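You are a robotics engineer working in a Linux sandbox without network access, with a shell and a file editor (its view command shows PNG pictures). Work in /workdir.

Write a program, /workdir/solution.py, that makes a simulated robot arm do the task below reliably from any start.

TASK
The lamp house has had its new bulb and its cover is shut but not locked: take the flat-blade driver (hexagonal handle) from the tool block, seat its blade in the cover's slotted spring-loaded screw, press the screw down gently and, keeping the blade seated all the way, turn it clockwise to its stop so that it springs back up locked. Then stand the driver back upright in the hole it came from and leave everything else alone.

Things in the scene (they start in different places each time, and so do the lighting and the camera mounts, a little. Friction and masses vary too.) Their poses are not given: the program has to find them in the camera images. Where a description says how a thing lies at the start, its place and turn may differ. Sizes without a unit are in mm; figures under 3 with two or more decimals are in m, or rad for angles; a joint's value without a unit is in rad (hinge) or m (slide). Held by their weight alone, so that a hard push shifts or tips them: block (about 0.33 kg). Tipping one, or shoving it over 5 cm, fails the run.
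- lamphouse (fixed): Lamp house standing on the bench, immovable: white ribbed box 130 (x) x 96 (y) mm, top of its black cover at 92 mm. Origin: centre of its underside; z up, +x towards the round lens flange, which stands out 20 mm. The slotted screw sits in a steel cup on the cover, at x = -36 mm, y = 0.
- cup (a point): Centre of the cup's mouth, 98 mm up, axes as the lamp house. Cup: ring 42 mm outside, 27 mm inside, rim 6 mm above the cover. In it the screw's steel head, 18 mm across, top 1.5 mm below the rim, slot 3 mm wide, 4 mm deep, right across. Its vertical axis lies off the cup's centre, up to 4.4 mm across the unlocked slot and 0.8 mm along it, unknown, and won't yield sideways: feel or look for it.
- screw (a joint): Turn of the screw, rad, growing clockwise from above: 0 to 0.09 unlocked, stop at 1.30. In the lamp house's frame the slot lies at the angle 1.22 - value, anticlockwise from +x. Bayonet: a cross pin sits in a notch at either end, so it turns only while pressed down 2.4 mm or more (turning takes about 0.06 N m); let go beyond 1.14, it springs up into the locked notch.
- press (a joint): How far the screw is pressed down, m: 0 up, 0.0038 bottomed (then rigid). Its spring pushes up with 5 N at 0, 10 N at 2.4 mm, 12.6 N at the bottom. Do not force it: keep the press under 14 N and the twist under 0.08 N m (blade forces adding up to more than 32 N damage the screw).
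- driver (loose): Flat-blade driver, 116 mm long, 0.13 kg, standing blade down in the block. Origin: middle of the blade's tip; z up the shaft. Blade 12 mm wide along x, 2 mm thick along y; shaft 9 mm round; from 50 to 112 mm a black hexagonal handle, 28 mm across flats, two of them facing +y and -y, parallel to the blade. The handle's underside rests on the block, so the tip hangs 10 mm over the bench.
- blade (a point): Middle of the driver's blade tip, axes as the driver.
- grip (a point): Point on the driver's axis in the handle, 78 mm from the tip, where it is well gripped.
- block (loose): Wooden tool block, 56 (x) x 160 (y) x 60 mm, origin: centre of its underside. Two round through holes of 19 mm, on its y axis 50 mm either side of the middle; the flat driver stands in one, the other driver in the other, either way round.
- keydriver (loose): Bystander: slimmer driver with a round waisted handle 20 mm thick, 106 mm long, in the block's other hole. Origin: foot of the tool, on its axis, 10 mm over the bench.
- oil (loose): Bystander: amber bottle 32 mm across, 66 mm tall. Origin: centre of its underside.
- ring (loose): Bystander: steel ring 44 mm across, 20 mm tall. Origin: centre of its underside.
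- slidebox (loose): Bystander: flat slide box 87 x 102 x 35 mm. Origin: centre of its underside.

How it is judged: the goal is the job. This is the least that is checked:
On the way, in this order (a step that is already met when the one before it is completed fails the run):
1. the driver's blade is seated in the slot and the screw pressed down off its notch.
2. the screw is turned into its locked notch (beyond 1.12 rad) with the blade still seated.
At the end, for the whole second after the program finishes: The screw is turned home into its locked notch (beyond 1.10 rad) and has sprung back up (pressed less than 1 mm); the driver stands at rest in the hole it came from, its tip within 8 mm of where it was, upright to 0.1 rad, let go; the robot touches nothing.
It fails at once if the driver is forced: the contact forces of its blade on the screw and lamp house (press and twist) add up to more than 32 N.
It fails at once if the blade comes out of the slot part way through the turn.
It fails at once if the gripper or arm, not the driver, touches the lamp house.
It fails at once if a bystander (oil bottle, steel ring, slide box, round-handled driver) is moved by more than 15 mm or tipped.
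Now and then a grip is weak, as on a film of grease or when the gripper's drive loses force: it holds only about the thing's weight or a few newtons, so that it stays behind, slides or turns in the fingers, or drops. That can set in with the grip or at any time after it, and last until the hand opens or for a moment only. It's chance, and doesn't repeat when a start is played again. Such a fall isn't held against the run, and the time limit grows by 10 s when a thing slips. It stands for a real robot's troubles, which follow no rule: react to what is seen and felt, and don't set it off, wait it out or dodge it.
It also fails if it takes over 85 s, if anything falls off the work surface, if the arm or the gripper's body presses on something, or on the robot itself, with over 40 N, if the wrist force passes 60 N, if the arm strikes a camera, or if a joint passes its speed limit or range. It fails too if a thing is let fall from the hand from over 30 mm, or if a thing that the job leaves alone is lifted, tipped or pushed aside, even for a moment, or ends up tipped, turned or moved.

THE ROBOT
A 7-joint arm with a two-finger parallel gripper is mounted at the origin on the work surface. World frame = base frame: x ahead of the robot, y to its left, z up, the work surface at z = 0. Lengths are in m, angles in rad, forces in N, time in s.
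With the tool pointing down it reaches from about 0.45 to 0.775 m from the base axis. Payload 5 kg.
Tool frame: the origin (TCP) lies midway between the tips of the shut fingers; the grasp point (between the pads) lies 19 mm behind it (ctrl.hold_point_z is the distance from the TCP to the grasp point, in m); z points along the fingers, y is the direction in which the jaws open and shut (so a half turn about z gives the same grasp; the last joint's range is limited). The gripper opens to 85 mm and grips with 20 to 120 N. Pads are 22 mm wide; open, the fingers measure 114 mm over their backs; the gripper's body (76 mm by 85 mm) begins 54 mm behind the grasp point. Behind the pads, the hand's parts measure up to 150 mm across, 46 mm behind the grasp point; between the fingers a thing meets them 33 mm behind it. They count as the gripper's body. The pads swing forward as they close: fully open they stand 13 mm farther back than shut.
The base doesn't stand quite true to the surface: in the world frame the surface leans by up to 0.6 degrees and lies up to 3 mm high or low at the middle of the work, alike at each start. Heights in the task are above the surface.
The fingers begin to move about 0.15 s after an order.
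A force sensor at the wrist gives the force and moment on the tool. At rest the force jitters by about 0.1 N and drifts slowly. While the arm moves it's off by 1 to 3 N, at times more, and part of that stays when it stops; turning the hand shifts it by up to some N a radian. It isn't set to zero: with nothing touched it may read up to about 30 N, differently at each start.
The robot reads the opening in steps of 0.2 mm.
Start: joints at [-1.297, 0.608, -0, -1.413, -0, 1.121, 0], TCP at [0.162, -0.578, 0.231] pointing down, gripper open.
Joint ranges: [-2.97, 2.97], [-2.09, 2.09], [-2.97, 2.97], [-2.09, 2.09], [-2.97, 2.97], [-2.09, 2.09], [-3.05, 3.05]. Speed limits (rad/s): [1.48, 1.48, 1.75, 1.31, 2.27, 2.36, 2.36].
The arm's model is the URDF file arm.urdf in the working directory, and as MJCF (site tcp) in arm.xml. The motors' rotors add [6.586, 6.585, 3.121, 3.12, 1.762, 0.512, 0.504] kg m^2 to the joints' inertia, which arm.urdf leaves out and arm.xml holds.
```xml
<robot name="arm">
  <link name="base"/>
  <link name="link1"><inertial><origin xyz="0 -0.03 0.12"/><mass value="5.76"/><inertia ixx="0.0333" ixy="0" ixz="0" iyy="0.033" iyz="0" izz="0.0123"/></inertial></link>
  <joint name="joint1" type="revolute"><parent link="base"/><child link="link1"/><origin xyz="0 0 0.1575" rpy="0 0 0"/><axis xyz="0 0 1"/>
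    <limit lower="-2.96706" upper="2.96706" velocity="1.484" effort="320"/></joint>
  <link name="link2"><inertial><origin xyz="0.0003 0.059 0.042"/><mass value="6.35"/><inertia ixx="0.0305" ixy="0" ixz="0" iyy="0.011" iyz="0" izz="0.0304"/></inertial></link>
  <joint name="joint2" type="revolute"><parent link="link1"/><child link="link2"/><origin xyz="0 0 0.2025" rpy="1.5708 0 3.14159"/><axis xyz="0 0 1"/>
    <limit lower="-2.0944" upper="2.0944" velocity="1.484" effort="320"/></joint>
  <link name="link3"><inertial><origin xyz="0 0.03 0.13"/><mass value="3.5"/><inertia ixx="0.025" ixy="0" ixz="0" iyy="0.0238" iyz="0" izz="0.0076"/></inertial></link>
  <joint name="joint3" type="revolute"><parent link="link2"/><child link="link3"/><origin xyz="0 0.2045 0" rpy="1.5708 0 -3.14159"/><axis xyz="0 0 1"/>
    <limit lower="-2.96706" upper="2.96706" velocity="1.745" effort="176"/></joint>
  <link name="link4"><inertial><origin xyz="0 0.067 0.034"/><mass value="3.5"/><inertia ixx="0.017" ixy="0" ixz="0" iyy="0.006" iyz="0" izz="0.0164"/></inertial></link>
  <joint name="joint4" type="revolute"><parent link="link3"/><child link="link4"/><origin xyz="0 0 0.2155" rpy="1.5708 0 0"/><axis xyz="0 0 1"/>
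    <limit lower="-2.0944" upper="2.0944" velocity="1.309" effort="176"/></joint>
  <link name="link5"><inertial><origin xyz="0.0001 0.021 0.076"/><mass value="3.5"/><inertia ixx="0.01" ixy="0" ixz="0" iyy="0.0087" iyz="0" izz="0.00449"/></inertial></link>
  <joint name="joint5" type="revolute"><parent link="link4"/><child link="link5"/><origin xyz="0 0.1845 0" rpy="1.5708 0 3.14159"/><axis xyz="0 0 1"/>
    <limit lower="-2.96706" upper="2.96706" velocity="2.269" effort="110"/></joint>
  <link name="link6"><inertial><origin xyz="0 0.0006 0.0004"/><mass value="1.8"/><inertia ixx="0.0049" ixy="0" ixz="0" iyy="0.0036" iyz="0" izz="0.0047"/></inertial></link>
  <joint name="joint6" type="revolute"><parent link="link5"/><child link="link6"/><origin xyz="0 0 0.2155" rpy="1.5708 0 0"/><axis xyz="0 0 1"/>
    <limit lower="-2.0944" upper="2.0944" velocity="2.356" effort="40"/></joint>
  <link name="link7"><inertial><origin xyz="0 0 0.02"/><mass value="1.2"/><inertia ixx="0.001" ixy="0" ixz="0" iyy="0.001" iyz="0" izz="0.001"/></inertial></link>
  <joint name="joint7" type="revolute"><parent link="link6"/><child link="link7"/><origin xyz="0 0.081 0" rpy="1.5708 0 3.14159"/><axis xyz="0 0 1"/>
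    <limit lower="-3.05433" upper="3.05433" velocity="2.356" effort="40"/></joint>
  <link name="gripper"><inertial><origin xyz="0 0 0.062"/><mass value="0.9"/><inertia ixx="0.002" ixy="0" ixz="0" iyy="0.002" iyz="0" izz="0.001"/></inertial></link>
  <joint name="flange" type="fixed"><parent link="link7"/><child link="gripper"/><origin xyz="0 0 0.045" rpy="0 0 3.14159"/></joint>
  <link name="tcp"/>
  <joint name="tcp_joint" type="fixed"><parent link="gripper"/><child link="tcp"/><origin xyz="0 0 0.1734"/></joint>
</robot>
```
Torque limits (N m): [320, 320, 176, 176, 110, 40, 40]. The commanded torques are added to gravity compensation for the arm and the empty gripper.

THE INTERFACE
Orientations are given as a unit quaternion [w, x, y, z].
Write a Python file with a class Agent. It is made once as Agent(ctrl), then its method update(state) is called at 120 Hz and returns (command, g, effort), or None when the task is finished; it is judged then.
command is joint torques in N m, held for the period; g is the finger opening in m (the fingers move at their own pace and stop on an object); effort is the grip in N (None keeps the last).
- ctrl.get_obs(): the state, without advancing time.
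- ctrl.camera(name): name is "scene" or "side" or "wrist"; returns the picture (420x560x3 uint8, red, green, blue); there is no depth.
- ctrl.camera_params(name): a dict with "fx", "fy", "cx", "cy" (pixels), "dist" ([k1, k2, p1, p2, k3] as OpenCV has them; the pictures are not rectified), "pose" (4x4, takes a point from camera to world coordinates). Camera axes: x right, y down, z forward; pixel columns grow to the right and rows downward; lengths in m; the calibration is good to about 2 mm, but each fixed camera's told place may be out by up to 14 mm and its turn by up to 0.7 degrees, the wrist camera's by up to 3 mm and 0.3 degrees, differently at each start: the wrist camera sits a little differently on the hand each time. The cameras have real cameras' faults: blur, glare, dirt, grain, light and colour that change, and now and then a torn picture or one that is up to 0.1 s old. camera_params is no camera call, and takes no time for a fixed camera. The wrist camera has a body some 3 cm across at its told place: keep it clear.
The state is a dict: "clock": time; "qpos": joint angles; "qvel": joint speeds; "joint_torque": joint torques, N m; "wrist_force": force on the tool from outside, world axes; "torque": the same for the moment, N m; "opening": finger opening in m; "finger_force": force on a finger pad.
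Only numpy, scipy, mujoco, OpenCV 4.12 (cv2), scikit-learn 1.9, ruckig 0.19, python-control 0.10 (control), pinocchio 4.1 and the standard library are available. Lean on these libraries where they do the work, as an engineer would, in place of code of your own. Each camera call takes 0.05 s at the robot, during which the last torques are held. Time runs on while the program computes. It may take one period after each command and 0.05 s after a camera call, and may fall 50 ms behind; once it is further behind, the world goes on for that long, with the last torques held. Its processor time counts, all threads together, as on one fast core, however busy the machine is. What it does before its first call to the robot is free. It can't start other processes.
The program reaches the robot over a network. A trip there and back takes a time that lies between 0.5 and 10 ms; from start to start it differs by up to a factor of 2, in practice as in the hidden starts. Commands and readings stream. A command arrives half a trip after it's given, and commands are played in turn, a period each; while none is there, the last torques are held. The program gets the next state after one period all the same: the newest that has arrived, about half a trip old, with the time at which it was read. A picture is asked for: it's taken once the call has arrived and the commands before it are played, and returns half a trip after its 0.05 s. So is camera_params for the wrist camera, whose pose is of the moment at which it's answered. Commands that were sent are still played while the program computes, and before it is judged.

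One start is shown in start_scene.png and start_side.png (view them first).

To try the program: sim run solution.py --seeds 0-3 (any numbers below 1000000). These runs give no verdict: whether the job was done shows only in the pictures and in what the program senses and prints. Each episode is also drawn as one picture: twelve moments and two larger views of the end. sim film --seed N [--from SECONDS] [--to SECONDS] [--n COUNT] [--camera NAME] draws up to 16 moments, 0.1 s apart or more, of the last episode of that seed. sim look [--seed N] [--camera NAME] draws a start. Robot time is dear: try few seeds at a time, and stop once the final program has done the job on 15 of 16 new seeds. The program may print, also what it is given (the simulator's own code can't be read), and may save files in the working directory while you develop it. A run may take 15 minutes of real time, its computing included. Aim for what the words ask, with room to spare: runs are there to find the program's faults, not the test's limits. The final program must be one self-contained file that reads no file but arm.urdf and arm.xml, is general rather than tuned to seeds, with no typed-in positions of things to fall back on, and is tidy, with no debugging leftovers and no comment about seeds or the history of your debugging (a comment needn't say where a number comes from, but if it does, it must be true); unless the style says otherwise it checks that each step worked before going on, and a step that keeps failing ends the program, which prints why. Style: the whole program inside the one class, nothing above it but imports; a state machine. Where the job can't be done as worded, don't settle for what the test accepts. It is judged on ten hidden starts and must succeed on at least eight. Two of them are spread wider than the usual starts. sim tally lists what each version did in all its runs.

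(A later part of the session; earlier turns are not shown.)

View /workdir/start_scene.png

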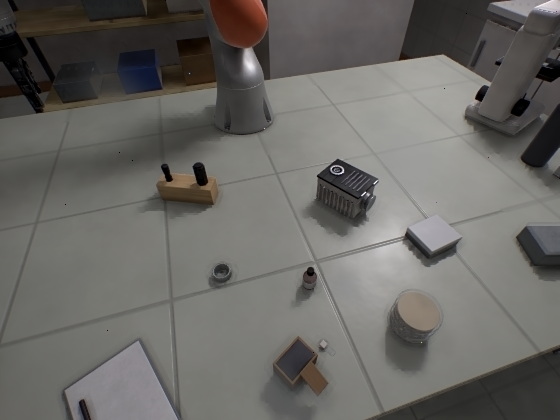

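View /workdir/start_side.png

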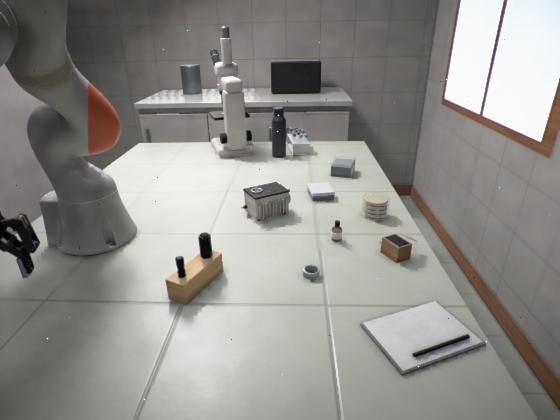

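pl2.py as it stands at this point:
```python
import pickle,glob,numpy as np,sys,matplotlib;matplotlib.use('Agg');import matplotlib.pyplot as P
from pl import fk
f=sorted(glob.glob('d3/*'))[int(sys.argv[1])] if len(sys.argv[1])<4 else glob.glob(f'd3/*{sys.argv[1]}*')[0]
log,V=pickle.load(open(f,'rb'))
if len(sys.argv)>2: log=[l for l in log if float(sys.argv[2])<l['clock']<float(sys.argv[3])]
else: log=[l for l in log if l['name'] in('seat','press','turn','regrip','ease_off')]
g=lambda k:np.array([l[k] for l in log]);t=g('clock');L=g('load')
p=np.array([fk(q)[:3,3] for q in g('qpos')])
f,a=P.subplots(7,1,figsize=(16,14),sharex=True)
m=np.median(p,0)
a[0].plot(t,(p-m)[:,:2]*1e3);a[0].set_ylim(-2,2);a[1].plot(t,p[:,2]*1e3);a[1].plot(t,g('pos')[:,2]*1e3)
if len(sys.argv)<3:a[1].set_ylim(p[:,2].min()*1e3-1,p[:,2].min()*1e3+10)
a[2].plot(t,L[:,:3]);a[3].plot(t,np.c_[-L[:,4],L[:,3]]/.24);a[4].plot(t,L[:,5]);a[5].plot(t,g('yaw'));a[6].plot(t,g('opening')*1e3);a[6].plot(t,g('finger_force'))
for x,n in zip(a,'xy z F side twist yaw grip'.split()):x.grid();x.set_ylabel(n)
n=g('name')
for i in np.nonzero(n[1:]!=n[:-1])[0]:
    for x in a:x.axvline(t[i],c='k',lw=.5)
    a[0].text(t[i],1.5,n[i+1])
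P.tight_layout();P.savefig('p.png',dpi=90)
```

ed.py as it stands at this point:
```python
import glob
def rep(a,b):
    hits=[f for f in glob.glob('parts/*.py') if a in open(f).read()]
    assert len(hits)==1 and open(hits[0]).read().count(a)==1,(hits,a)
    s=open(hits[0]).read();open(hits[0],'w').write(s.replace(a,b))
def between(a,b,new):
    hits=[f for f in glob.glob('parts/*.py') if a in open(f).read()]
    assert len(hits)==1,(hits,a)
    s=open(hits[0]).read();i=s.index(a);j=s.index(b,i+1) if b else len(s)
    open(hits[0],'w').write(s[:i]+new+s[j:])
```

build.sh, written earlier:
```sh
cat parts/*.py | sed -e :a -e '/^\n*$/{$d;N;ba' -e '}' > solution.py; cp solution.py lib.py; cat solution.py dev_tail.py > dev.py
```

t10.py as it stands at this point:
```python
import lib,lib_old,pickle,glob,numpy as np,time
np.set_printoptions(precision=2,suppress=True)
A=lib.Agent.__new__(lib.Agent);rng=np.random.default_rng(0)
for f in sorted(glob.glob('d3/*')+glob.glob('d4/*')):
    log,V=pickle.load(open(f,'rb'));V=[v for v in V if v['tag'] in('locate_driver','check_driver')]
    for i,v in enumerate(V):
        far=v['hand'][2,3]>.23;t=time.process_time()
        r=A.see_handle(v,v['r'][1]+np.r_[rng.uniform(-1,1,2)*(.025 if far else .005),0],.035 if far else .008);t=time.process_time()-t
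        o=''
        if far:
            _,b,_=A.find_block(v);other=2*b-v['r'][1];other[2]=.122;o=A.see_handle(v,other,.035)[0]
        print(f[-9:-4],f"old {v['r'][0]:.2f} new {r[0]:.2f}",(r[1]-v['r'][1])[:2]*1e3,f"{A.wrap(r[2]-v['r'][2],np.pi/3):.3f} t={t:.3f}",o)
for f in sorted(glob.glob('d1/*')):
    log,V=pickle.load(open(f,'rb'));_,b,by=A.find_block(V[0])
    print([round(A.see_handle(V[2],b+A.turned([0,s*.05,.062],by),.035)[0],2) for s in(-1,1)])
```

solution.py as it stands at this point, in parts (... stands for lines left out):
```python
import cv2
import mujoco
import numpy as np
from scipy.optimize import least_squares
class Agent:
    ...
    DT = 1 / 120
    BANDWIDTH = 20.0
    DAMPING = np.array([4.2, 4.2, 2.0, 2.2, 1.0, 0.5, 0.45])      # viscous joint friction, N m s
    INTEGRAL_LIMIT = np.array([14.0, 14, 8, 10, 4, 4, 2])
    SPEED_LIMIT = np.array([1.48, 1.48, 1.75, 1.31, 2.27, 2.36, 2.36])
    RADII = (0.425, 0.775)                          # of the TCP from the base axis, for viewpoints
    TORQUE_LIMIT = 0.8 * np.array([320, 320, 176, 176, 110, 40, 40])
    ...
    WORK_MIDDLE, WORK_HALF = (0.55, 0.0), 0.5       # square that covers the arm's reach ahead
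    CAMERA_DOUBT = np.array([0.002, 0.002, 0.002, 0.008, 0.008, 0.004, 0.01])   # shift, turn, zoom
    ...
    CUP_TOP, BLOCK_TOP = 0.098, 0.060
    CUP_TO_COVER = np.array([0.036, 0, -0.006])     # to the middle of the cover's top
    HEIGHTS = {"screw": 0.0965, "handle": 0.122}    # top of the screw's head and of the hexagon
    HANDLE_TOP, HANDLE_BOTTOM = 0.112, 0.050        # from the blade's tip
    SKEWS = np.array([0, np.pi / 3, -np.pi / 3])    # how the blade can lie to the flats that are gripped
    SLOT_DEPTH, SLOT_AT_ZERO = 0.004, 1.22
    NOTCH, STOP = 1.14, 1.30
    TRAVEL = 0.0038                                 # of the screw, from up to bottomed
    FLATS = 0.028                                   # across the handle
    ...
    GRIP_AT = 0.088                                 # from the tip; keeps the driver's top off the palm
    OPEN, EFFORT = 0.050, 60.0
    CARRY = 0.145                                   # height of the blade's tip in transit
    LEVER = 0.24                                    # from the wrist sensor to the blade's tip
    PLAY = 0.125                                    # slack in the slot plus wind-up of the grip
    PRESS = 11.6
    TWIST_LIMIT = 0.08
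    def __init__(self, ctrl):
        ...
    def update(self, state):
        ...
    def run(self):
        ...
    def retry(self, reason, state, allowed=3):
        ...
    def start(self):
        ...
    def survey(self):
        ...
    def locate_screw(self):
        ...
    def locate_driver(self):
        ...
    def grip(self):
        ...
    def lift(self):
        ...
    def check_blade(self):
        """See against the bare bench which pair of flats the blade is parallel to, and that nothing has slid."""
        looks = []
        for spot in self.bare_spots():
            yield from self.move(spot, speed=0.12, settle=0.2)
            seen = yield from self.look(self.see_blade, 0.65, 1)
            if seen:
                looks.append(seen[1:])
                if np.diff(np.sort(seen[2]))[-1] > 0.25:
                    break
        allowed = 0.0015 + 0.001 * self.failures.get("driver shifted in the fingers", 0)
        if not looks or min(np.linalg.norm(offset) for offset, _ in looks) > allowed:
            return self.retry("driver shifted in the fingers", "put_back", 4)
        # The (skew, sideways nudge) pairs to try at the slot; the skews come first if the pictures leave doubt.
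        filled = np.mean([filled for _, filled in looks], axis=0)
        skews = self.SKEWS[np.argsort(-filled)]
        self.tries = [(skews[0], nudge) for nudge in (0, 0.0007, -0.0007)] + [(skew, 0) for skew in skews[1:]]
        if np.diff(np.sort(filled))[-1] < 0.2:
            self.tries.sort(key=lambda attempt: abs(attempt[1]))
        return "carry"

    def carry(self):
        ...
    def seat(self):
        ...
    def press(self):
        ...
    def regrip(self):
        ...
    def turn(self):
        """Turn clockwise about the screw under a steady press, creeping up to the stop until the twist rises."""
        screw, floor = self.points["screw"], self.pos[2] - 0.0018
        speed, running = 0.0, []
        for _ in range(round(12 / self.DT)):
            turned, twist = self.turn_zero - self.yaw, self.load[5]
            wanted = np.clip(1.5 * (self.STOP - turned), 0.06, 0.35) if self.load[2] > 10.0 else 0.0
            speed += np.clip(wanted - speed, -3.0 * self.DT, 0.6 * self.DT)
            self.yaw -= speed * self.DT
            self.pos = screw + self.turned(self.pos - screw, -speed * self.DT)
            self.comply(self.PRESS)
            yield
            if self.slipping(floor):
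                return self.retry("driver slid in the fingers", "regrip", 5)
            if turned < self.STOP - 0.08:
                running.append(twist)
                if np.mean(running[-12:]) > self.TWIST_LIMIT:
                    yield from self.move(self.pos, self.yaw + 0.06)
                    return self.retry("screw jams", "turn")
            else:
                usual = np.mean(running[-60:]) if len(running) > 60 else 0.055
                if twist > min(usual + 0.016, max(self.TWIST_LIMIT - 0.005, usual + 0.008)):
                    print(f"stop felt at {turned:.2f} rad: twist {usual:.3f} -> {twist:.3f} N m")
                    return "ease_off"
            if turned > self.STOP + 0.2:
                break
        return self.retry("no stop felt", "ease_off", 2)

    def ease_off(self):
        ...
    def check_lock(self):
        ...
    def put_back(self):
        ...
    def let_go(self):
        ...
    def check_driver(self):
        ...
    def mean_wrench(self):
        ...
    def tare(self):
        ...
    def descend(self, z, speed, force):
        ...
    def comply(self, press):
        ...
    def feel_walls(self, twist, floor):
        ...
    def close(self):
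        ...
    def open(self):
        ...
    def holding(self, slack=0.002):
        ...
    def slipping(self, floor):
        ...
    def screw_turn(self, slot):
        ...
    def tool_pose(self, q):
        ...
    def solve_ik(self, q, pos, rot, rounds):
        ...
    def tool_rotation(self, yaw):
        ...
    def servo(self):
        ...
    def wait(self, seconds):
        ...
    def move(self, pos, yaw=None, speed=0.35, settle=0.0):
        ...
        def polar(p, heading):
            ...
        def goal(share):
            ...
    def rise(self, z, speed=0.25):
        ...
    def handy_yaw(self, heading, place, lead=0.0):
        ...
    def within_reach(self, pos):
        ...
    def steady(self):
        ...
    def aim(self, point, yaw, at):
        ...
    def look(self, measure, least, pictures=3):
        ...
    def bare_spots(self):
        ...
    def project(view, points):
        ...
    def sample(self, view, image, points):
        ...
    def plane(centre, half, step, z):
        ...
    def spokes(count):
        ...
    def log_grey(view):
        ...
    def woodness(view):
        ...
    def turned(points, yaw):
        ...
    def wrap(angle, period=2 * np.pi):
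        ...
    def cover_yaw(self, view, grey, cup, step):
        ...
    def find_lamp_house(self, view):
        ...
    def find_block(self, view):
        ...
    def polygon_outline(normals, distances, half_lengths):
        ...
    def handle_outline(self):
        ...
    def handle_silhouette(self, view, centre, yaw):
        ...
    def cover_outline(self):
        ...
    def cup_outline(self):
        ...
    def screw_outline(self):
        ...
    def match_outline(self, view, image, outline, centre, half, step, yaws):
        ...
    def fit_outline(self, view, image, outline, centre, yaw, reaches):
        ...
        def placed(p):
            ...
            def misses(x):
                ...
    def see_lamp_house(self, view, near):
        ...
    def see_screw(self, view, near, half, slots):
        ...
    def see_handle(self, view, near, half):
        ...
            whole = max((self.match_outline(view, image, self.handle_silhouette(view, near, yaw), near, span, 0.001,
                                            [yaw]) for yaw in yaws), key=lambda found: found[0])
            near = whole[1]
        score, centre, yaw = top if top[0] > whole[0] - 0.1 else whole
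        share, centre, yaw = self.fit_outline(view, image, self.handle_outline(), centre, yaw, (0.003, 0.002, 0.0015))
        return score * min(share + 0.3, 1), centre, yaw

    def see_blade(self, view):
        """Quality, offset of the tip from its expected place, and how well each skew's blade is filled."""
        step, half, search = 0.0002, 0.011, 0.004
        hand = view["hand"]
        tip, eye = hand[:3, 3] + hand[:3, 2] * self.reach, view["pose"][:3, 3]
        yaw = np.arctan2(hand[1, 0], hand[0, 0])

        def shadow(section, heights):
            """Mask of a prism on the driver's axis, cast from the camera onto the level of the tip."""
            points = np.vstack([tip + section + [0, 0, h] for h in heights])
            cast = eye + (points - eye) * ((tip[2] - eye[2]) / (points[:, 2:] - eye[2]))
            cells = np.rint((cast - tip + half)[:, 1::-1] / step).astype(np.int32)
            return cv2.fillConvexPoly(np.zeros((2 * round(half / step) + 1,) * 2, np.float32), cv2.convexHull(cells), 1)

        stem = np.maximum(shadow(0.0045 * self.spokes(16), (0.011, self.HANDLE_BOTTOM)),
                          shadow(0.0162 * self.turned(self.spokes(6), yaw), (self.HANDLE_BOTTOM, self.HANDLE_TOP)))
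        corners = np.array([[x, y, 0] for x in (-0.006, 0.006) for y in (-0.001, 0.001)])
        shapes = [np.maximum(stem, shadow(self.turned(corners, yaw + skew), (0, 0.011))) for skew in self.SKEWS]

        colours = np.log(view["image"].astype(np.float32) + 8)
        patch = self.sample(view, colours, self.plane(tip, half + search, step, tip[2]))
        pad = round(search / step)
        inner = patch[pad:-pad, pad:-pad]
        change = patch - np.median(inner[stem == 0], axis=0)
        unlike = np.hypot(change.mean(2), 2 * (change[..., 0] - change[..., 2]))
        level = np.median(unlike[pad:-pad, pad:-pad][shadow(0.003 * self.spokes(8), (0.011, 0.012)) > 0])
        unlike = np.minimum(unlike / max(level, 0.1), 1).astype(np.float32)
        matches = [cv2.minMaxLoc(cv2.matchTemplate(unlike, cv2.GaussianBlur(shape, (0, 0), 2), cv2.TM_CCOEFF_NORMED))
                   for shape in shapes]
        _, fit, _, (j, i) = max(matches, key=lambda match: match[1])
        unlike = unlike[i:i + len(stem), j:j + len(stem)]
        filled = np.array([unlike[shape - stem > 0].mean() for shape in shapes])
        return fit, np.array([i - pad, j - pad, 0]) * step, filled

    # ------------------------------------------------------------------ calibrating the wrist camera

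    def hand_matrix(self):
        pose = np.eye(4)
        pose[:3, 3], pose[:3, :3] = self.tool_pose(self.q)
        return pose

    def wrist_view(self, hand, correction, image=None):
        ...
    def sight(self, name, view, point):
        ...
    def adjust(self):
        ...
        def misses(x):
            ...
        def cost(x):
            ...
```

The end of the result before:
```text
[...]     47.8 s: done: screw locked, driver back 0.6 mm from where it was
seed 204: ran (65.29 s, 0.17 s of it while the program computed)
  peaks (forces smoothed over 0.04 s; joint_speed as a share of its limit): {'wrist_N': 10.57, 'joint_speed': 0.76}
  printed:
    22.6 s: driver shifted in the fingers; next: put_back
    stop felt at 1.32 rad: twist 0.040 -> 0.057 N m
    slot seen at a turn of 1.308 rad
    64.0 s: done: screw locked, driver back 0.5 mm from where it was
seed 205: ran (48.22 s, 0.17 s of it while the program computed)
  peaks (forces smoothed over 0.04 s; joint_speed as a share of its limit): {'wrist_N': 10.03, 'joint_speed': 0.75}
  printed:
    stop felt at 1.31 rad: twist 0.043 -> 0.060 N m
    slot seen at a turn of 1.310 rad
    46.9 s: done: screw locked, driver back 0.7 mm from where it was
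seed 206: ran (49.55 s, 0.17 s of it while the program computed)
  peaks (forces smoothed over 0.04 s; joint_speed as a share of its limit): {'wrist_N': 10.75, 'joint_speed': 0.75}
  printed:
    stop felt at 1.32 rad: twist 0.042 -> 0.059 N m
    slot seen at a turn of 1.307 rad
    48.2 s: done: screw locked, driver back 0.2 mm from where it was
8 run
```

```bash
cd /workdir; sim film --seed 204 --from 18 --to 30 --n 16 --camera wrist; mv d3/* d4/; sim run dev.py --seeds 200 | cut -c1-200; python pl2.py 0
```

View /workdir/p.png

```text
picture: /workdir/pics/part_1_204.png
seed 200: ran (47.08 s, 0.31 s of it while the program computed)
  peaks (forces smoothed over 0.04 s; joint_speed as a share of its limit): {'wrist_N': 10.14, 'joint_speed': 0.75}
  printed:
      look check_blade (0.9748013019561768, array([-0.0002,  0.0002,  0.    ]), array([0.6004, 0.2832, 0.2061], dtype=float32))
    stop felt at 1.31 rad: twist 0.027 -> 0.044 N m
    slot seen at a turn of 1.309 rad
    45.6 s: done: screw locked, driver back 0.4 mm from where it was
    /workdir/d3/1799223261951.pkl start@0.0 survey@0.1 locate_screw@0.6 locate_driver@10.3 grip@15.5 lift@18.1 check_blade@19.8 carry@20.7 seat@24.6 press@28.9 turn@30.1 ease_off@35.5 check_lock@37.4 
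seed 200 drawn, picture: /workdir/pics/film_64_200.png
1 run
```

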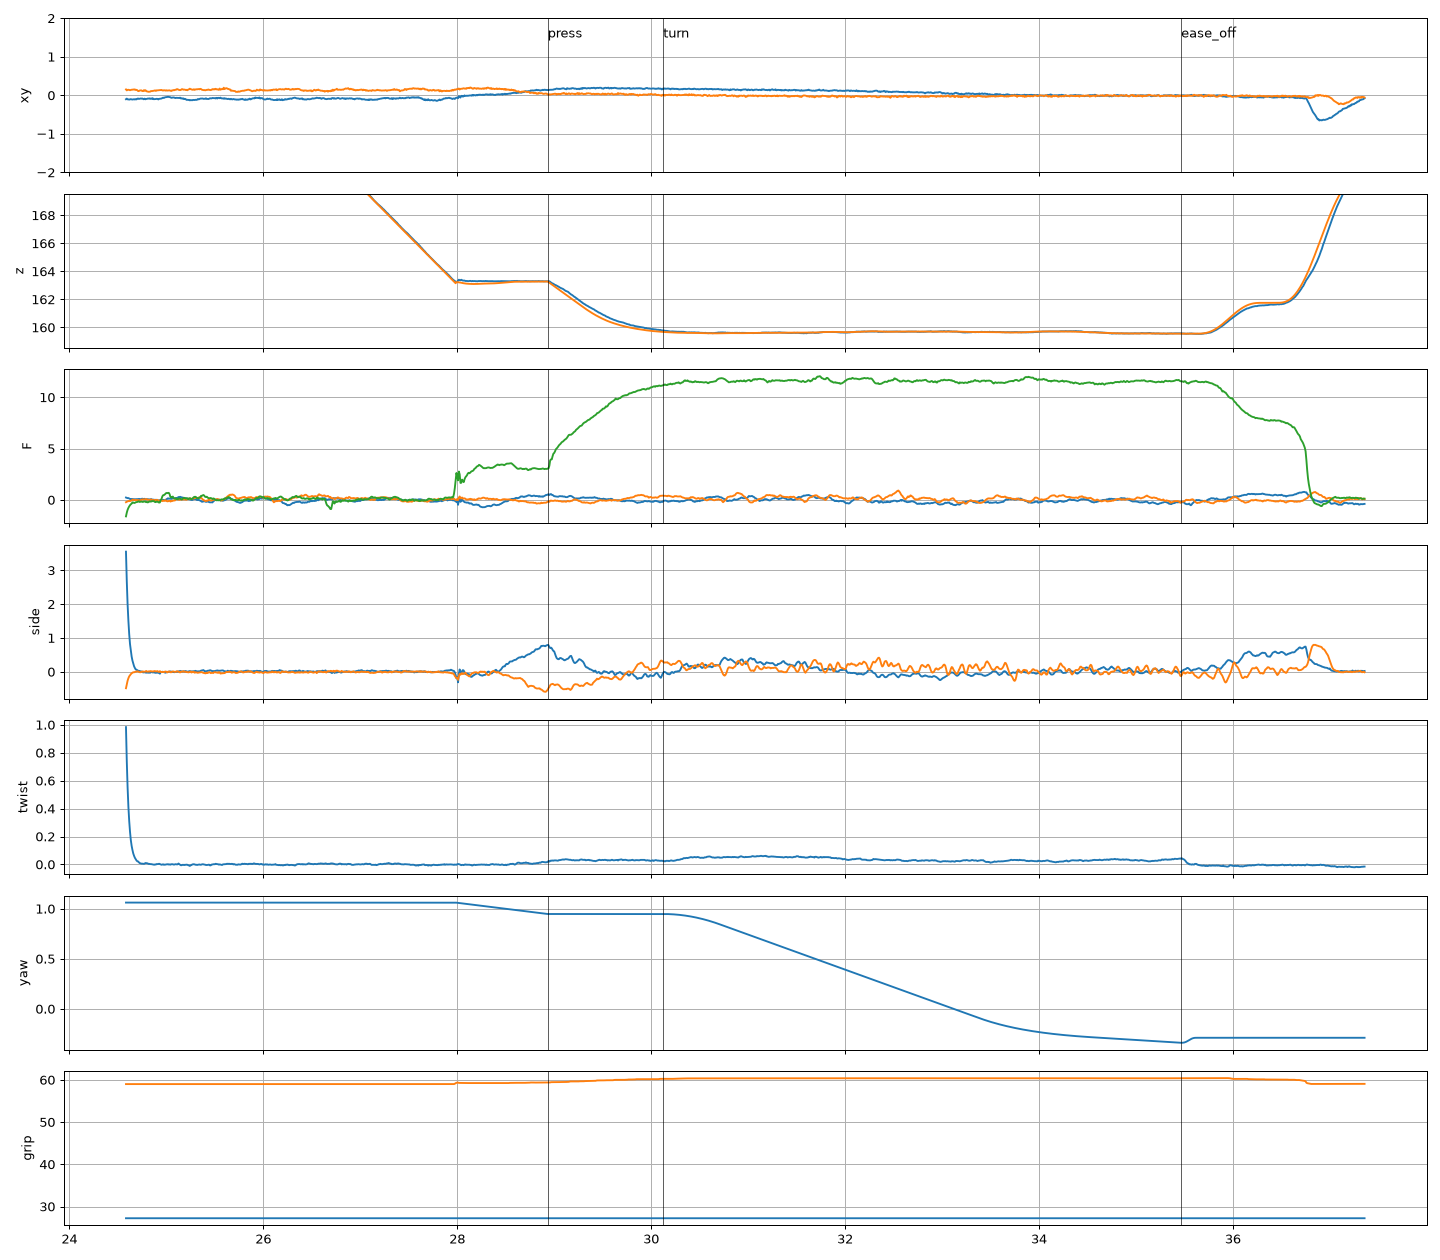

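View /workdir/pics/part_1_204.png

```bash
cd /workdir; python - <<'E'
import pickle,glob,numpy as np,matplotlib;matplotlib.use('Agg');import matplotlib.pyplot as P
f,a=P.subplots(figsize=(14,7))
for f in glob.glob('d3/*')+glob.glob('d4/*'):
    log,V=pickle.load(open(f,'rb'));L=[l for l in log if l['name']=='turn']
    if L: y=np.array([l['yaw'] for l in L]);a.plot(y[-1]-y+1.32,[l['load'][5] for l in L],lw=.8)
a.grid();P.tight_layout();P.savefig('p.png',dpi=90)
E
```

View /workdir/p.png

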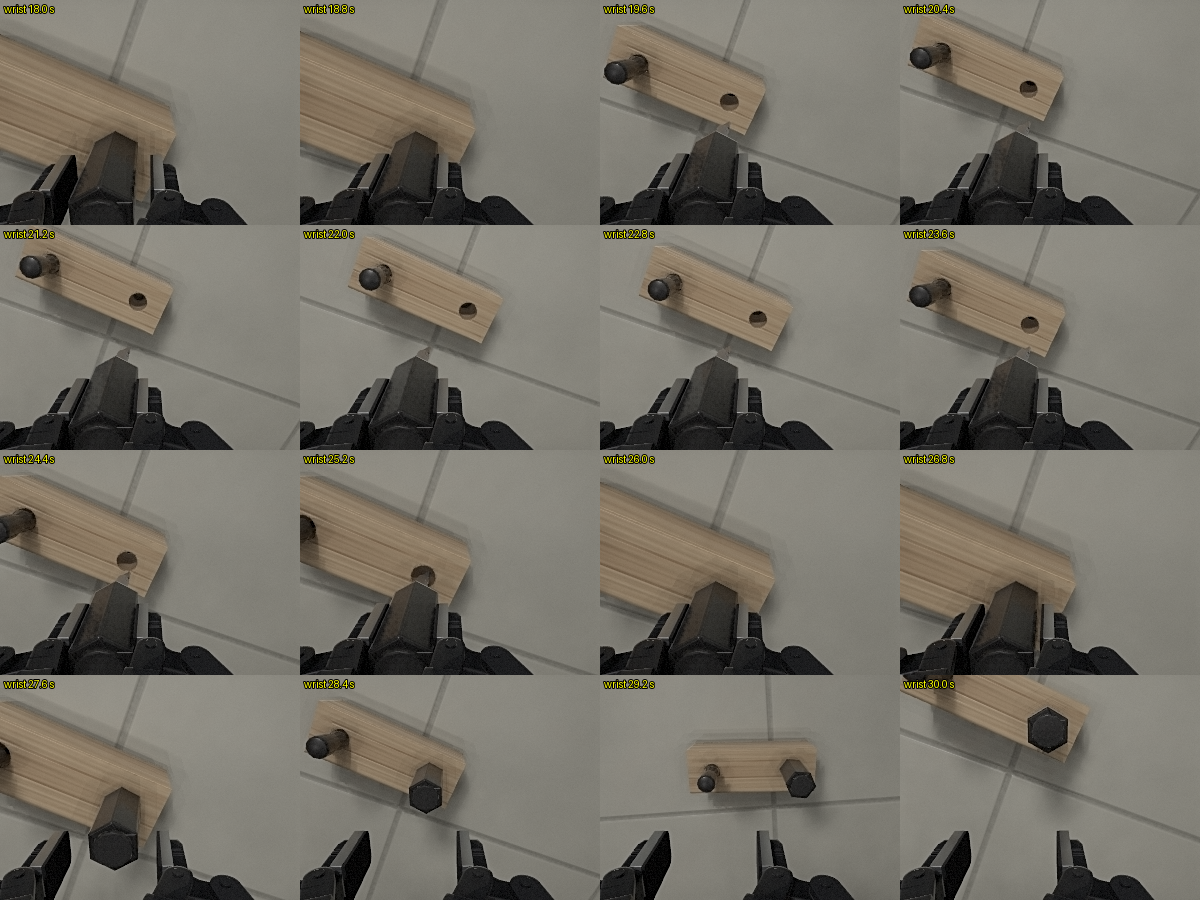

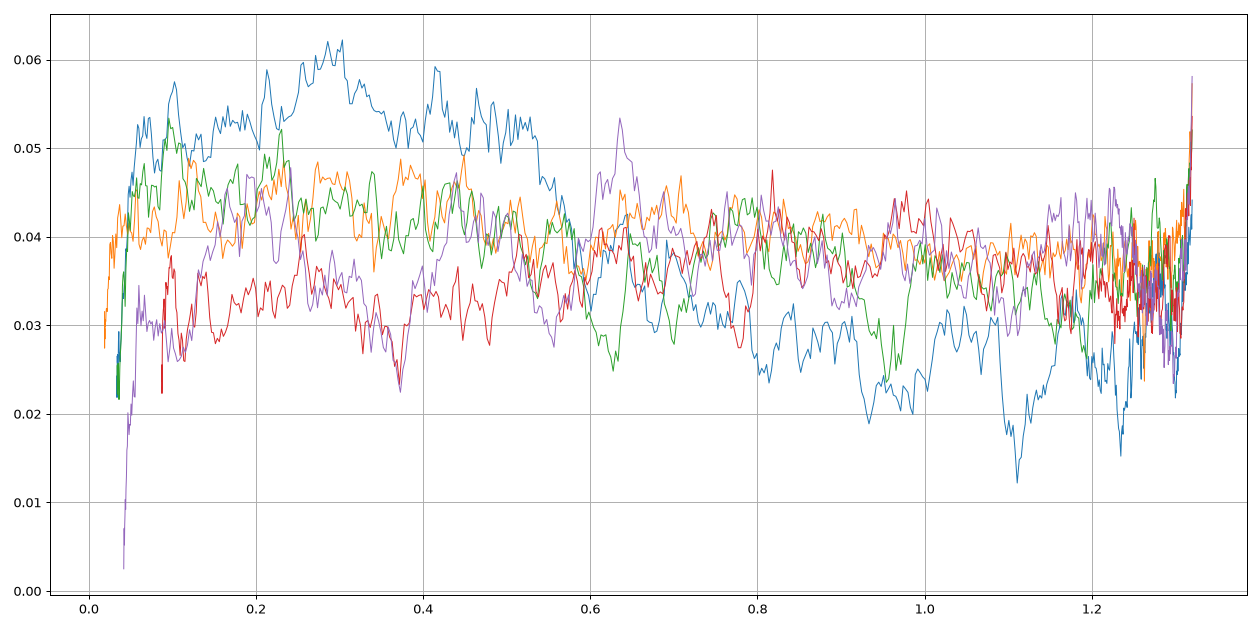

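```bash
cd /workdir; mv d3/* d4/; cat dev.py > inj_v.py; cat >> inj_v.py <<'E'

Dev=Agent
class Agent(Dev):
    def retry(s,*a): return 'stop '+a[0]
    def carry(s):
        yield
        return 'stop'
E
sim run inj_v.py --seeds 204 | cut -c1-200; python - <<'E'
from ed import *
between("        pad = round(search / step)\n","    # ------------------------------------------------------------------ calib" if False else None,'''        pad = round(search / step)
        inner = np.s_[pad:-pad, pad:-pad]
        change = patch - np.median(patch[inner][stem == 0], axis=0)
        # The black handle places the driver; the steel, which mirrors its surroundings, may be faint.
        grey = change.mean(2)
        dark = np.clip(2.5 * grey / min(np.median(grey[inner][handle > 0]), -0.1) - 0.75, 0, 1)
        _, fit, _, (j, i) = cv2.minMaxLoc(cv2.matchTemplate(dark, np.maximum(handle, 0.3 * stem), cv2.TM_CCOEFF_NORMED))
        unlike = np.hypot(grey, 2 * (change[..., 0] - change[..., 2]))[i:i + len(stem), j:j + len(stem)]
        unlike = np.minimum(unlike / max(np.median(unlike[stem > handle]), 0.1), 1)
        filled = np.array([unlike[blade > stem].mean() for blade in blades])
        return fit, np.array([i - pad, j - pad, 0]) * step, filled

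''')
between("        stem = np.maximum(shadow(0.0045","        corners =",'''        handle = shadow(0.0162 * self.turned(self.spokes(6), yaw), (self.HANDLE_BOTTOM, self.HANDLE_TOP))
        stem = np.maximum(handle, shadow(0.0045 * self.spokes(16), (0.011, self.HANDLE_BOTTOM)))
''')
rep("shapes = [np.maximum(stem, shadow(self.turned(corners, yaw + skew), (0, 0.011))) for skew in self.SKEWS]","blades = [shadow(self.turned(corners, yaw + skew), (0, 0.011)) for skew in self.SKEWS]")
rep("np.mean(running[-60:]) if len(running) > 60 else 0.055","np.mean(running[-120:]) if len(running) > 60 else 0.05")
rep("usual + 0.016","usual + 0.022")
E
sh build.sh; cat > t13.py <<'E'
import lib,pickle,glob,numpy as np,cv2
np.set_printoptions(precision=2,suppress=True)
A=lib.Agent.__new__(lib.Agent);A.reach=.0693;W=[]
for f in sorted(glob.glob('d3/*')+glob.glob('d4/*')):
    log,V=pickle.load(open(f,'rb'))
    for v in V:
        if v['tag']=='check_blade':
            r=A.see_blade(v);o=v['r'];print(f[-9:-4],f'{o[0]:.2f}',o[1][:2]*1e3,o[2],'->',f'{r[0]:.2f}',r[1][:2]*1e3,r[2])
            if 'd3' in f:W.append(cv2.resize(v['image'][190:300,170:280],None,fx=4,fy=4,interpolation=cv2.INTER_CUBIC))
for f in sorted(glob.glob('d2/*')):
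    log,V=pickle.load(open(f,'rb'));r=A.see_blade(V[-1]);print(r[0],r[1]*1e3,r[2])
cv2.imwrite('m.png',np.hstack(W)[...,::-1])
E
python t13.py
```

View /workdir/m.png

```text
seed 204: ran (22.32 s, 0.22 s of it while the program computed)
  peaks (forces smoothed over 0.04 s; joint_speed as a share of its limit): {'wrist_N': 5.06, 'joint_speed': 0.75}
  printed:
      look check_blade (0.8164339661598206, array([-0.0024,  0.0008,  0.    ]), array([0.5169, 0.5523, 0.9249], dtype=float32))
    21.0 s: stop driver shifted in the fingers
    /workdir/d3/1799223354079.pkl start@0.0 survey@0.1 locate_screw@0.6 locate_driver@10.3 grip@16.0 lift@18.5 check_blade@20.2 {'screw': array([0.5359, 0.2002, 0.0984]), 'handle': array([ 0.5004, -0.
seed 204 drawn, picture: /workdir/pics/film_65_204.png
1 run
54079 0.82 [-2.4  0.8] [0.52 0.55 0.92] -> 0.81 [-0.8 -0.2] [0.43 0.45 0.85]
82876 0.31 [-4.  4.] [0.07 0.06 0.06] -> 0.00 [-4. -4.] [0.09 0.06 0.06]
82876 0.48 [-4.   0.2] [0.1  0.12 0.11] -> 0.00 [-4. -4.] [0.13 0.09 0.06]
82876 0.50 [-4. -4.] [0.12 0.2  0.18] -> 0.24 [-4. -4.] [0.12 0.2  0.18]
82876 0.99 [0.  0.2] [0.84 0.25 0.19] -> 0.94 [-0.8  0.4] [0.94 0.37 0.29]
82877 0.99 [0.  0.6] [0.84 0.26 0.2 ] -> 0.83 [-0.6  0.6] [0.91 0.34 0.29]
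82910 0.98 [-0.2  0.6] [0.24 0.36 0.81] -> 0.79 [-0.6  0.4] [0.33 0.42 0.87]
82922 0.91 [ 2.8 -4. ] [0.43 0.15 0.16] -> 0.89 [ 3.4 -4. ] [0.56 0.25 0.29]
82922 0.99 [0.2 0.2] [0.82 0.24 0.18] -> 0.92 [-0.6  1. ] [0.93 0.37 0.31]
61951 0.97 [-0.2  0.2] [0.6  0.28 0.21] -> 0.95 [-1.   0.4] [0.68 0.37 0.27]
0.9019681215286255 [-0.6  0.4  0. ] [0.87 0.34 0.28]
0.8998770713806152 [0.  0.8 0. ] [0.8  0.3  0.24]
0.9375998973846436 [-0.8  0.2  0. ] [0.8  0.43 0.3 ]
```

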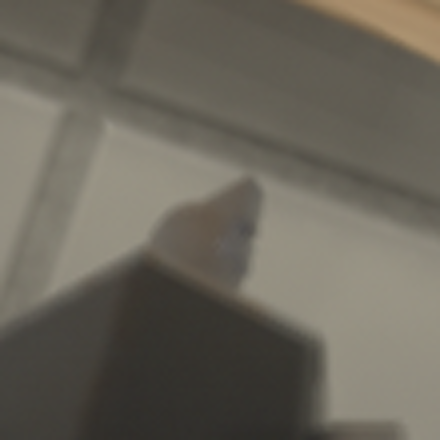

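```bash
cd /workdir; python - <<'E'
from ed import *
old=open('lib_old.py').read();body=old[old.index("    def see_blade"):old.index("    # ------------------------------------------------------------------ calibrating")]
between("    def see_blade",None,body)
between("        looks = []\n","        skews = self.SKEWS",'''        looks, allowed = [], 0.0015 + 0.001 * self.failures.get("driver shifted in the fingers", 0)
        for spot in self.bare_spots():
            yield from self.move(spot, speed=0.12, settle=0.2)
            seen = yield from self.look(self.see_blade, 0.65, 1)
            if seen and np.linalg.norm(seen[1]) < allowed:
                looks.append(seen[2])
                if np.diff(np.sort(seen[2]))[-1] > 0.25:
                    break
        if not looks:
            return self.retry("driver shifted in the fingers", "put_back", 4)
        # The (skew, sideways nudge) pairs to try at the slot; the skews come first if the pictures leave doubt.
        filled = np.mean(looks, axis=0)
''')
E
sh build.sh; python t13.py | head -3; awk 'length>120' solution.py; python -m pyflakes solution.py 2>&1 | head; md5sum solution.py; sim run solution.py --seeds 300-307 | grep -v drawn
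```

```text
54079 0.82 [-2.4  0.8] [0.52 0.55 0.92] -> 0.82 [-2.4  0.8] [0.52 0.55 0.92]
82876 0.31 [-4.  4.] [0.07 0.06 0.06] -> 0.31 [-4.  4.] [0.07 0.06 0.06]
82876 0.48 [-4.   0.2] [0.1  0.12 0.11] -> 0.48 [-4.   0.2] [0.1  0.12 0.11]
9463f933d47c688a51cb9b6721434960  solution.py
seed 300: ran (47.81 s, 0.17 s of it while the program computed)
  peaks (forces smoothed over 0.04 s; joint_speed as a share of its limit): {'wrist_N': 9.88, 'joint_speed': 0.75}
  printed:
    stop felt at 1.33 rad: twist 0.046 -> 0.069 N m
    slot seen at a turn of 1.307 rad
    46.5 s: done: screw locked, driver back 0.6 mm from where it was
seed 301: ran (46.62 s, 0.33 s of it while the program computed)
  peaks (forces smoothed over 0.04 s; joint_speed as a share of its limit): {'wrist_N': 10.6, 'joint_speed': 0.75}
  printed:
    stop felt at 1.32 rad: twist 0.039 -> 0.062 N m
    slot seen at a turn of 1.289 rad
    45.3 s: done: screw locked, driver back 0.3 mm from where it was
seed 302: ran (48.93 s, 0.17 s of it while the program computed)
  peaks (forces smoothed over 0.04 s; joint_speed as a share of its limit): {'wrist_N': 10.3, 'joint_speed': 0.75}
  printed:
    stop felt at 1.32 rad: twist 0.043 -> 0.067 N m
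    slot seen at a turn of 1.304 rad
    47.6 s: done: screw locked, driver back 0.4 mm from where it was
seed 303: ran (48.17 s, 0.17 s of it while the program computed)
  peaks (forces smoothed over 0.04 s; joint_speed as a share of its limit): {'wrist_N': 10.29, 'joint_speed': 0.75}
  printed:
    stop felt at 1.32 rad: twist 0.048 -> 0.070 N m
    slot seen at a turn of 1.306 rad
    46.9 s: done: screw locked, driver back 0.7 mm from where it was
seed 304: ran (46.68 s, 0.17 s of it while the program computed)
  peaks (forces smoothed over 0.04 s; joint_speed as a share of its limit): {'wrist_N': 10.49, 'joint_speed': 0.76}
  printed:
    stop felt at 1.32 rad: twist 0.042 -> 0.066 N m
    slot seen at a turn of 1.304 rad
    45.4 s: done: screw locked, driver back 0.5 mm from where it was
seed 305: ran (48.62 s, 0.16 s of it while the program computed)
  peaks (forces smoothed over 0.04 s; joint_speed as a share of its limit): {'wrist_N': 10.34, 'joint_speed': 0.75}
  printed:
    stop felt at 1.32 rad: twist 0.043 -> 0.067 N m
    slot seen at a turn of 1.293 rad
    47.3 s: done: screw locked, driver back 0.5 mm from where it was
seed 306: ran (45.51 s, 0.16 s of it while the program computed)
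  peaks (forces smoothed over 0.04 s; joint_speed as a share of its limit): {'wrist_N': 10.06, 'joint_speed': 0.75}
  printed:
    stop felt at 1.32 rad: twist 0.039 -> 0.065 N m
    slot seen at a turn of 1.291 rad
    44.2 s: done: screw locked, driver back 0.7 mm from where it was
seed 307: ran (48.14 s, 0.17 s of it while the program computed)
  peaks (forces smoothed over 0.04 s; joint_speed as a share of its limit): {'wrist_N': 10.73, 'joint_speed': 0.75}
  printed:
    stop felt at 1.32 rad: twist 0.039 -> 0.061 N m
    slot seen at a turn of 1.295 rad
    46.8 s: done: screw locked, driver back 0.3 mm from where it was
8 run
```

```bash
cd /workdir; sim run solution.py --seeds 308-315; md5sum solution.py; sim tally | tail -30
```

```text
seed 308: ran (48.4 s, 0.17 s of it while the program computed)
  peaks (forces smoothed over 0.04 s; joint_speed as a share of its limit): {'wrist_N': 10.24, 'joint_speed': 0.75}
  printed:
    stop felt at 1.31 rad: twist 0.040 -> 0.062 N m
    slot seen at a turn of 1.304 rad
    47.1 s: done: screw locked, driver back 0.5 mm from where it was
seed 309: ran (45.53 s, 0.17 s of it while the program computed)
  peaks (forces smoothed over 0.04 s; joint_speed as a share of its limit): {'wrist_N': 10.88, 'joint_speed': 0.75}
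  printed:
    stop felt at 1.32 rad: twist 0.043 -> 0.067 N m
    slot seen at a turn of 1.306 rad
    44.2 s: done: screw locked, driver back 0.2 mm from where it was
seed 310: ran (49.06 s, 0.17 s of it while the program computed)
  peaks (forces smoothed over 0.04 s; joint_speed as a share of its limit): {'wrist_N': 10.68, 'joint_speed': 0.75}
  printed:
    stop felt at 1.32 rad: twist 0.019 -> 0.042 N m
    slot seen at a turn of 1.301 rad
    47.8 s: done: screw locked, driver back 0.7 mm from where it was
seed 311: ran (47.09 s, 0.17 s of it while the program computed)
  peaks (forces smoothed over 0.04 s; joint_speed as a share of its limit): {'wrist_N': 10.5, 'joint_speed': 0.75}
  printed:
    stop felt at 1.33 rad: twist 0.030 -> 0.055 N m
    slot seen at a turn of 1.293 rad
    45.8 s: done: screw locked, driver back 0.7 mm from where it was
seed 312: ran (50.54 s, 0.17 s of it while the program computed)
  peaks (forces smoothed over 0.04 s; joint_speed as a share of its limit): {'wrist_N': 10.64, 'joint_speed': 0.75}
  printed:
    stop felt at 1.33 rad: twist 0.040 -> 0.063 N m
    slot seen at a turn of 1.295 rad
    49.2 s: done: screw locked, driver back 0.5 mm from where it was
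seed 313: ran (48.37 s, 0.16 s of it while the program computed)
  peaks (forces smoothed over 0.04 s; joint_speed as a share of its limit): {'wrist_N': 10.44, 'joint_speed': 0.75}
  printed:
    stop felt at 1.32 rad: twist 0.046 -> 0.068 N m
    slot seen at a turn of 1.288 rad
    47.1 s: done: screw locked, driver back 0.4 mm from where it was
seed 314: ran (46.39 s, 0.17 s of it while the program computed)
  peaks (forces smoothed over 0.04 s; joint_speed as a share of its limit): {'wrist_N': 10.88, 'joint_speed': 0.75}
  printed:
    stop felt at 1.32 rad: twist 0.041 -> 0.063 N m
    slot seen at a turn of 1.291 rad
    45.1 s: done: screw locked, driver back 0.8 mm from where it was
seed 315: ran (47.07 s, 0.36 s of it while the program computed)
  peaks (forces smoothed over 0.04 s; joint_speed as a share of its limit): {'wrist_N': 10.73, 'joint_speed': 0.76}
  printed:
    stop felt at 1.32 rad: twist 0.041 -> 0.068 N m
    slot seen at a turn of 1.295 rad
    45.8 s: done: screw locked, driver back 0.3 mm from where it was
seed 308 drawn, picture: /workdir/pics/film_81_308.png
seed 309 drawn, picture: /workdir/pics/film_81_309.png
seed 310 drawn, picture: /workdir/pics/film_81_310.png
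seed 311 drawn, picture: /workdir/pics/film_81_311.png
seed 312 drawn, picture: /workdir/pics/film_81_312.png
seed 313 drawn, picture: /workdir/pics/film_81_313.png
seed 314 drawn, picture: /workdir/pics/film_81_314.png
seed 315 drawn, picture: /workdir/pics/film_81_315.png
8 run
9463f933d47c688a51cb9b6721434960  solution.py
versions 1-11: 40 runs
version 12, inj_press.py: 1 runs, on seeds 11; peak wrist force 11 N, highest fall 0 mm, largest shift of a thing to be left alone 1 mm
version 13, inj_turn.py: 1 runs, on seeds 9; peak wrist force 11 N, highest fall 0 mm, largest shift of a thing to be left alone 0 mm
version 14, inj_carry.py: 1 runs, on seeds 14; peak wrist force 10 N, highest fall 0 mm, largest shift of a thing to be left alone 1 mm
version 15, inj_check_blade.py: 1 runs, on seeds 11; peak wrist force 18 N, highest fall 3 mm, largest shift of a thing to be left alone 2 mm
version 16, inj_lift.py: 1 runs, on seeds 13; peak wrist force 10 N, highest fall 13 mm, largest shift of a thing to be left alone 0 mm
version 17, inj_miss.py: 1 runs, on seeds 17; peak wrist force 10 N, highest fall 0 mm, largest shift of a thing to be left alone 0 mm
version 18, solution.py: 8 runs, on seeds 100-107; peak wrist force 11 N, highest fall 0 mm, largest shift of a thing to be left alone 1 mm
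version 19, inj_v.py: 1 runs, on seeds 104; peak wrist force 5 N, highest fall 0 mm, largest shift of a thing to be left alone 0 mm
version 20, solution.py: 8 runs, on seeds 104,200-206; peak wrist force 11 N, highest fall 0 mm, largest shift of a thing to be left alone 1 mm
version 21, dev.py: 1 runs, on seeds 200; peak wrist force 10 N, highest fall 0 mm, largest shift of a thing to be left alone 0 mm
version 22, inj_v.py: 1 runs, on seeds 204; peak wrist force 5 N, highest fall 0 mm, largest shift of a thing to be left alone 138 mm
version 23, solution.py as it stands: 16 runs, on seeds 300-315; peak wrist force 11 N, highest fall 0 mm, largest shift of a thing to be left alone 1 mm
```

View /workdir/pics/film_81_312.png

```bash
cd /workdir; mkdir -p dev && mv d0 d1 d2 d3 d4 parts t*.py pl*.py inj* o[1-4] m*.png p.png lib*.py explore* probe.py dev.py dev_tail.py ed.py build.sh dev/ 2>/dev/null; rm -rf __pycache__; ls; wc -l solution.py; grep -n "#" solution.py | grep -v -- "-----" | cut -c1-140; grep -n "open(\|pickle\|seed" solution.py
```

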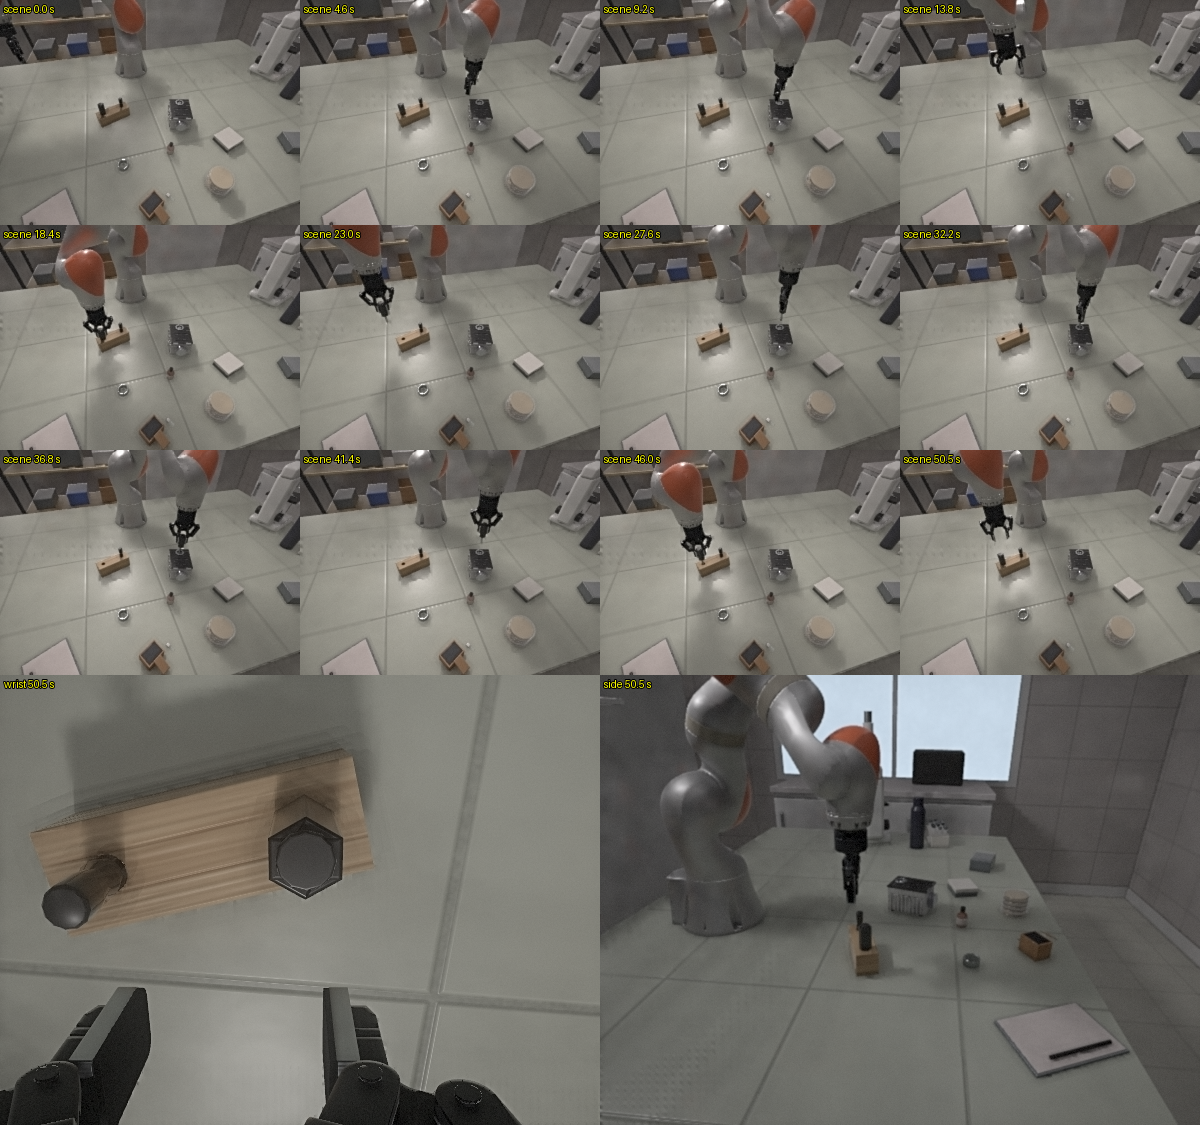

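```text
arm.urdf
arm.xml
dev
pics
solution.py
start_scene.png
start_side.png
835 solution.py
14:    # Control
17:    DAMPING = np.array([4.2, 4.2, 2.0, 2.2, 1.0, 0.5, 0.45])      # viscous joint friction, N m s
20:    RADII = (0.425, 0.775)                          # of the TCP from the base axis, for viewpoints
23:    # Seeing
24:    WORK_MIDDLE, WORK_HALF = (0.55, 0.0), 0.5       # square that covers the arm's reach ahead
25:    CAMERA_DOUBT = np.array([0.002, 0.002, 0.002, 0.008, 0.008, 0.004, 0.01])   # shift, turn, zoom
27:    # The things
29:    CUP_TO_COVER = np.array([0.036, 0, -0.006])     # to the middle of the cover's top
30:    HEIGHTS = {"screw": 0.0965, "handle": 0.122}    # top of the screw's head and of the hexagon
31:    HANDLE_TOP, HANDLE_BOTTOM = 0.112, 0.050        # from the blade's tip
32:    SKEWS = np.array([0, np.pi / 3, -np.pi / 3])    # how the blade can lie to the flats that are gripped
35:    TRAVEL = 0.0038                                 # of the screw, from up to bottomed
36:    FLATS = 0.028                                   # across the handle
38:    # Handling
39:    GRIP_AT = 0.088                                 # from the tip; keeps the driver's top off the palm
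41:    CARRY = 0.145                                   # height of the blade's tip in transit
42:    LEVER = 0.24                                    # from the wrist sensor to the blade's tip
43:    PLAY = 0.125                                    # slack in the slot plus wind-up of the grip
50:        self.model.opt.gravity[:] = 0               # the robot compensates gravity itself
181:        self.home = self.points["handle"] - [0, 0, self.HANDLE_TOP]      # the blade's tip in the block
185:        self.reach = self.GRIP_AT - self.ctrl.hold_point_z      # from the TCP down to the blade's tip
186:        self.tip = np.zeros(3)                                  # the tip's offset from the hand's axis
219:        # The (skew, sideways nudge) pairs to try at the slot; the skews come first if the pictures leave doubt.
559:    # A view is the dict of camera_params with the picture added as "image".
661:    # An outline is (points, directions towards the brighter side), level, in the thing's own frame.
756:        # The handle's sides either mirror the wood, which sets off its top, or are black like the top.
195:            yield from self.open()
203:            yield from self.open()
361:        yield from self.open()
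425:    def open(self):
```

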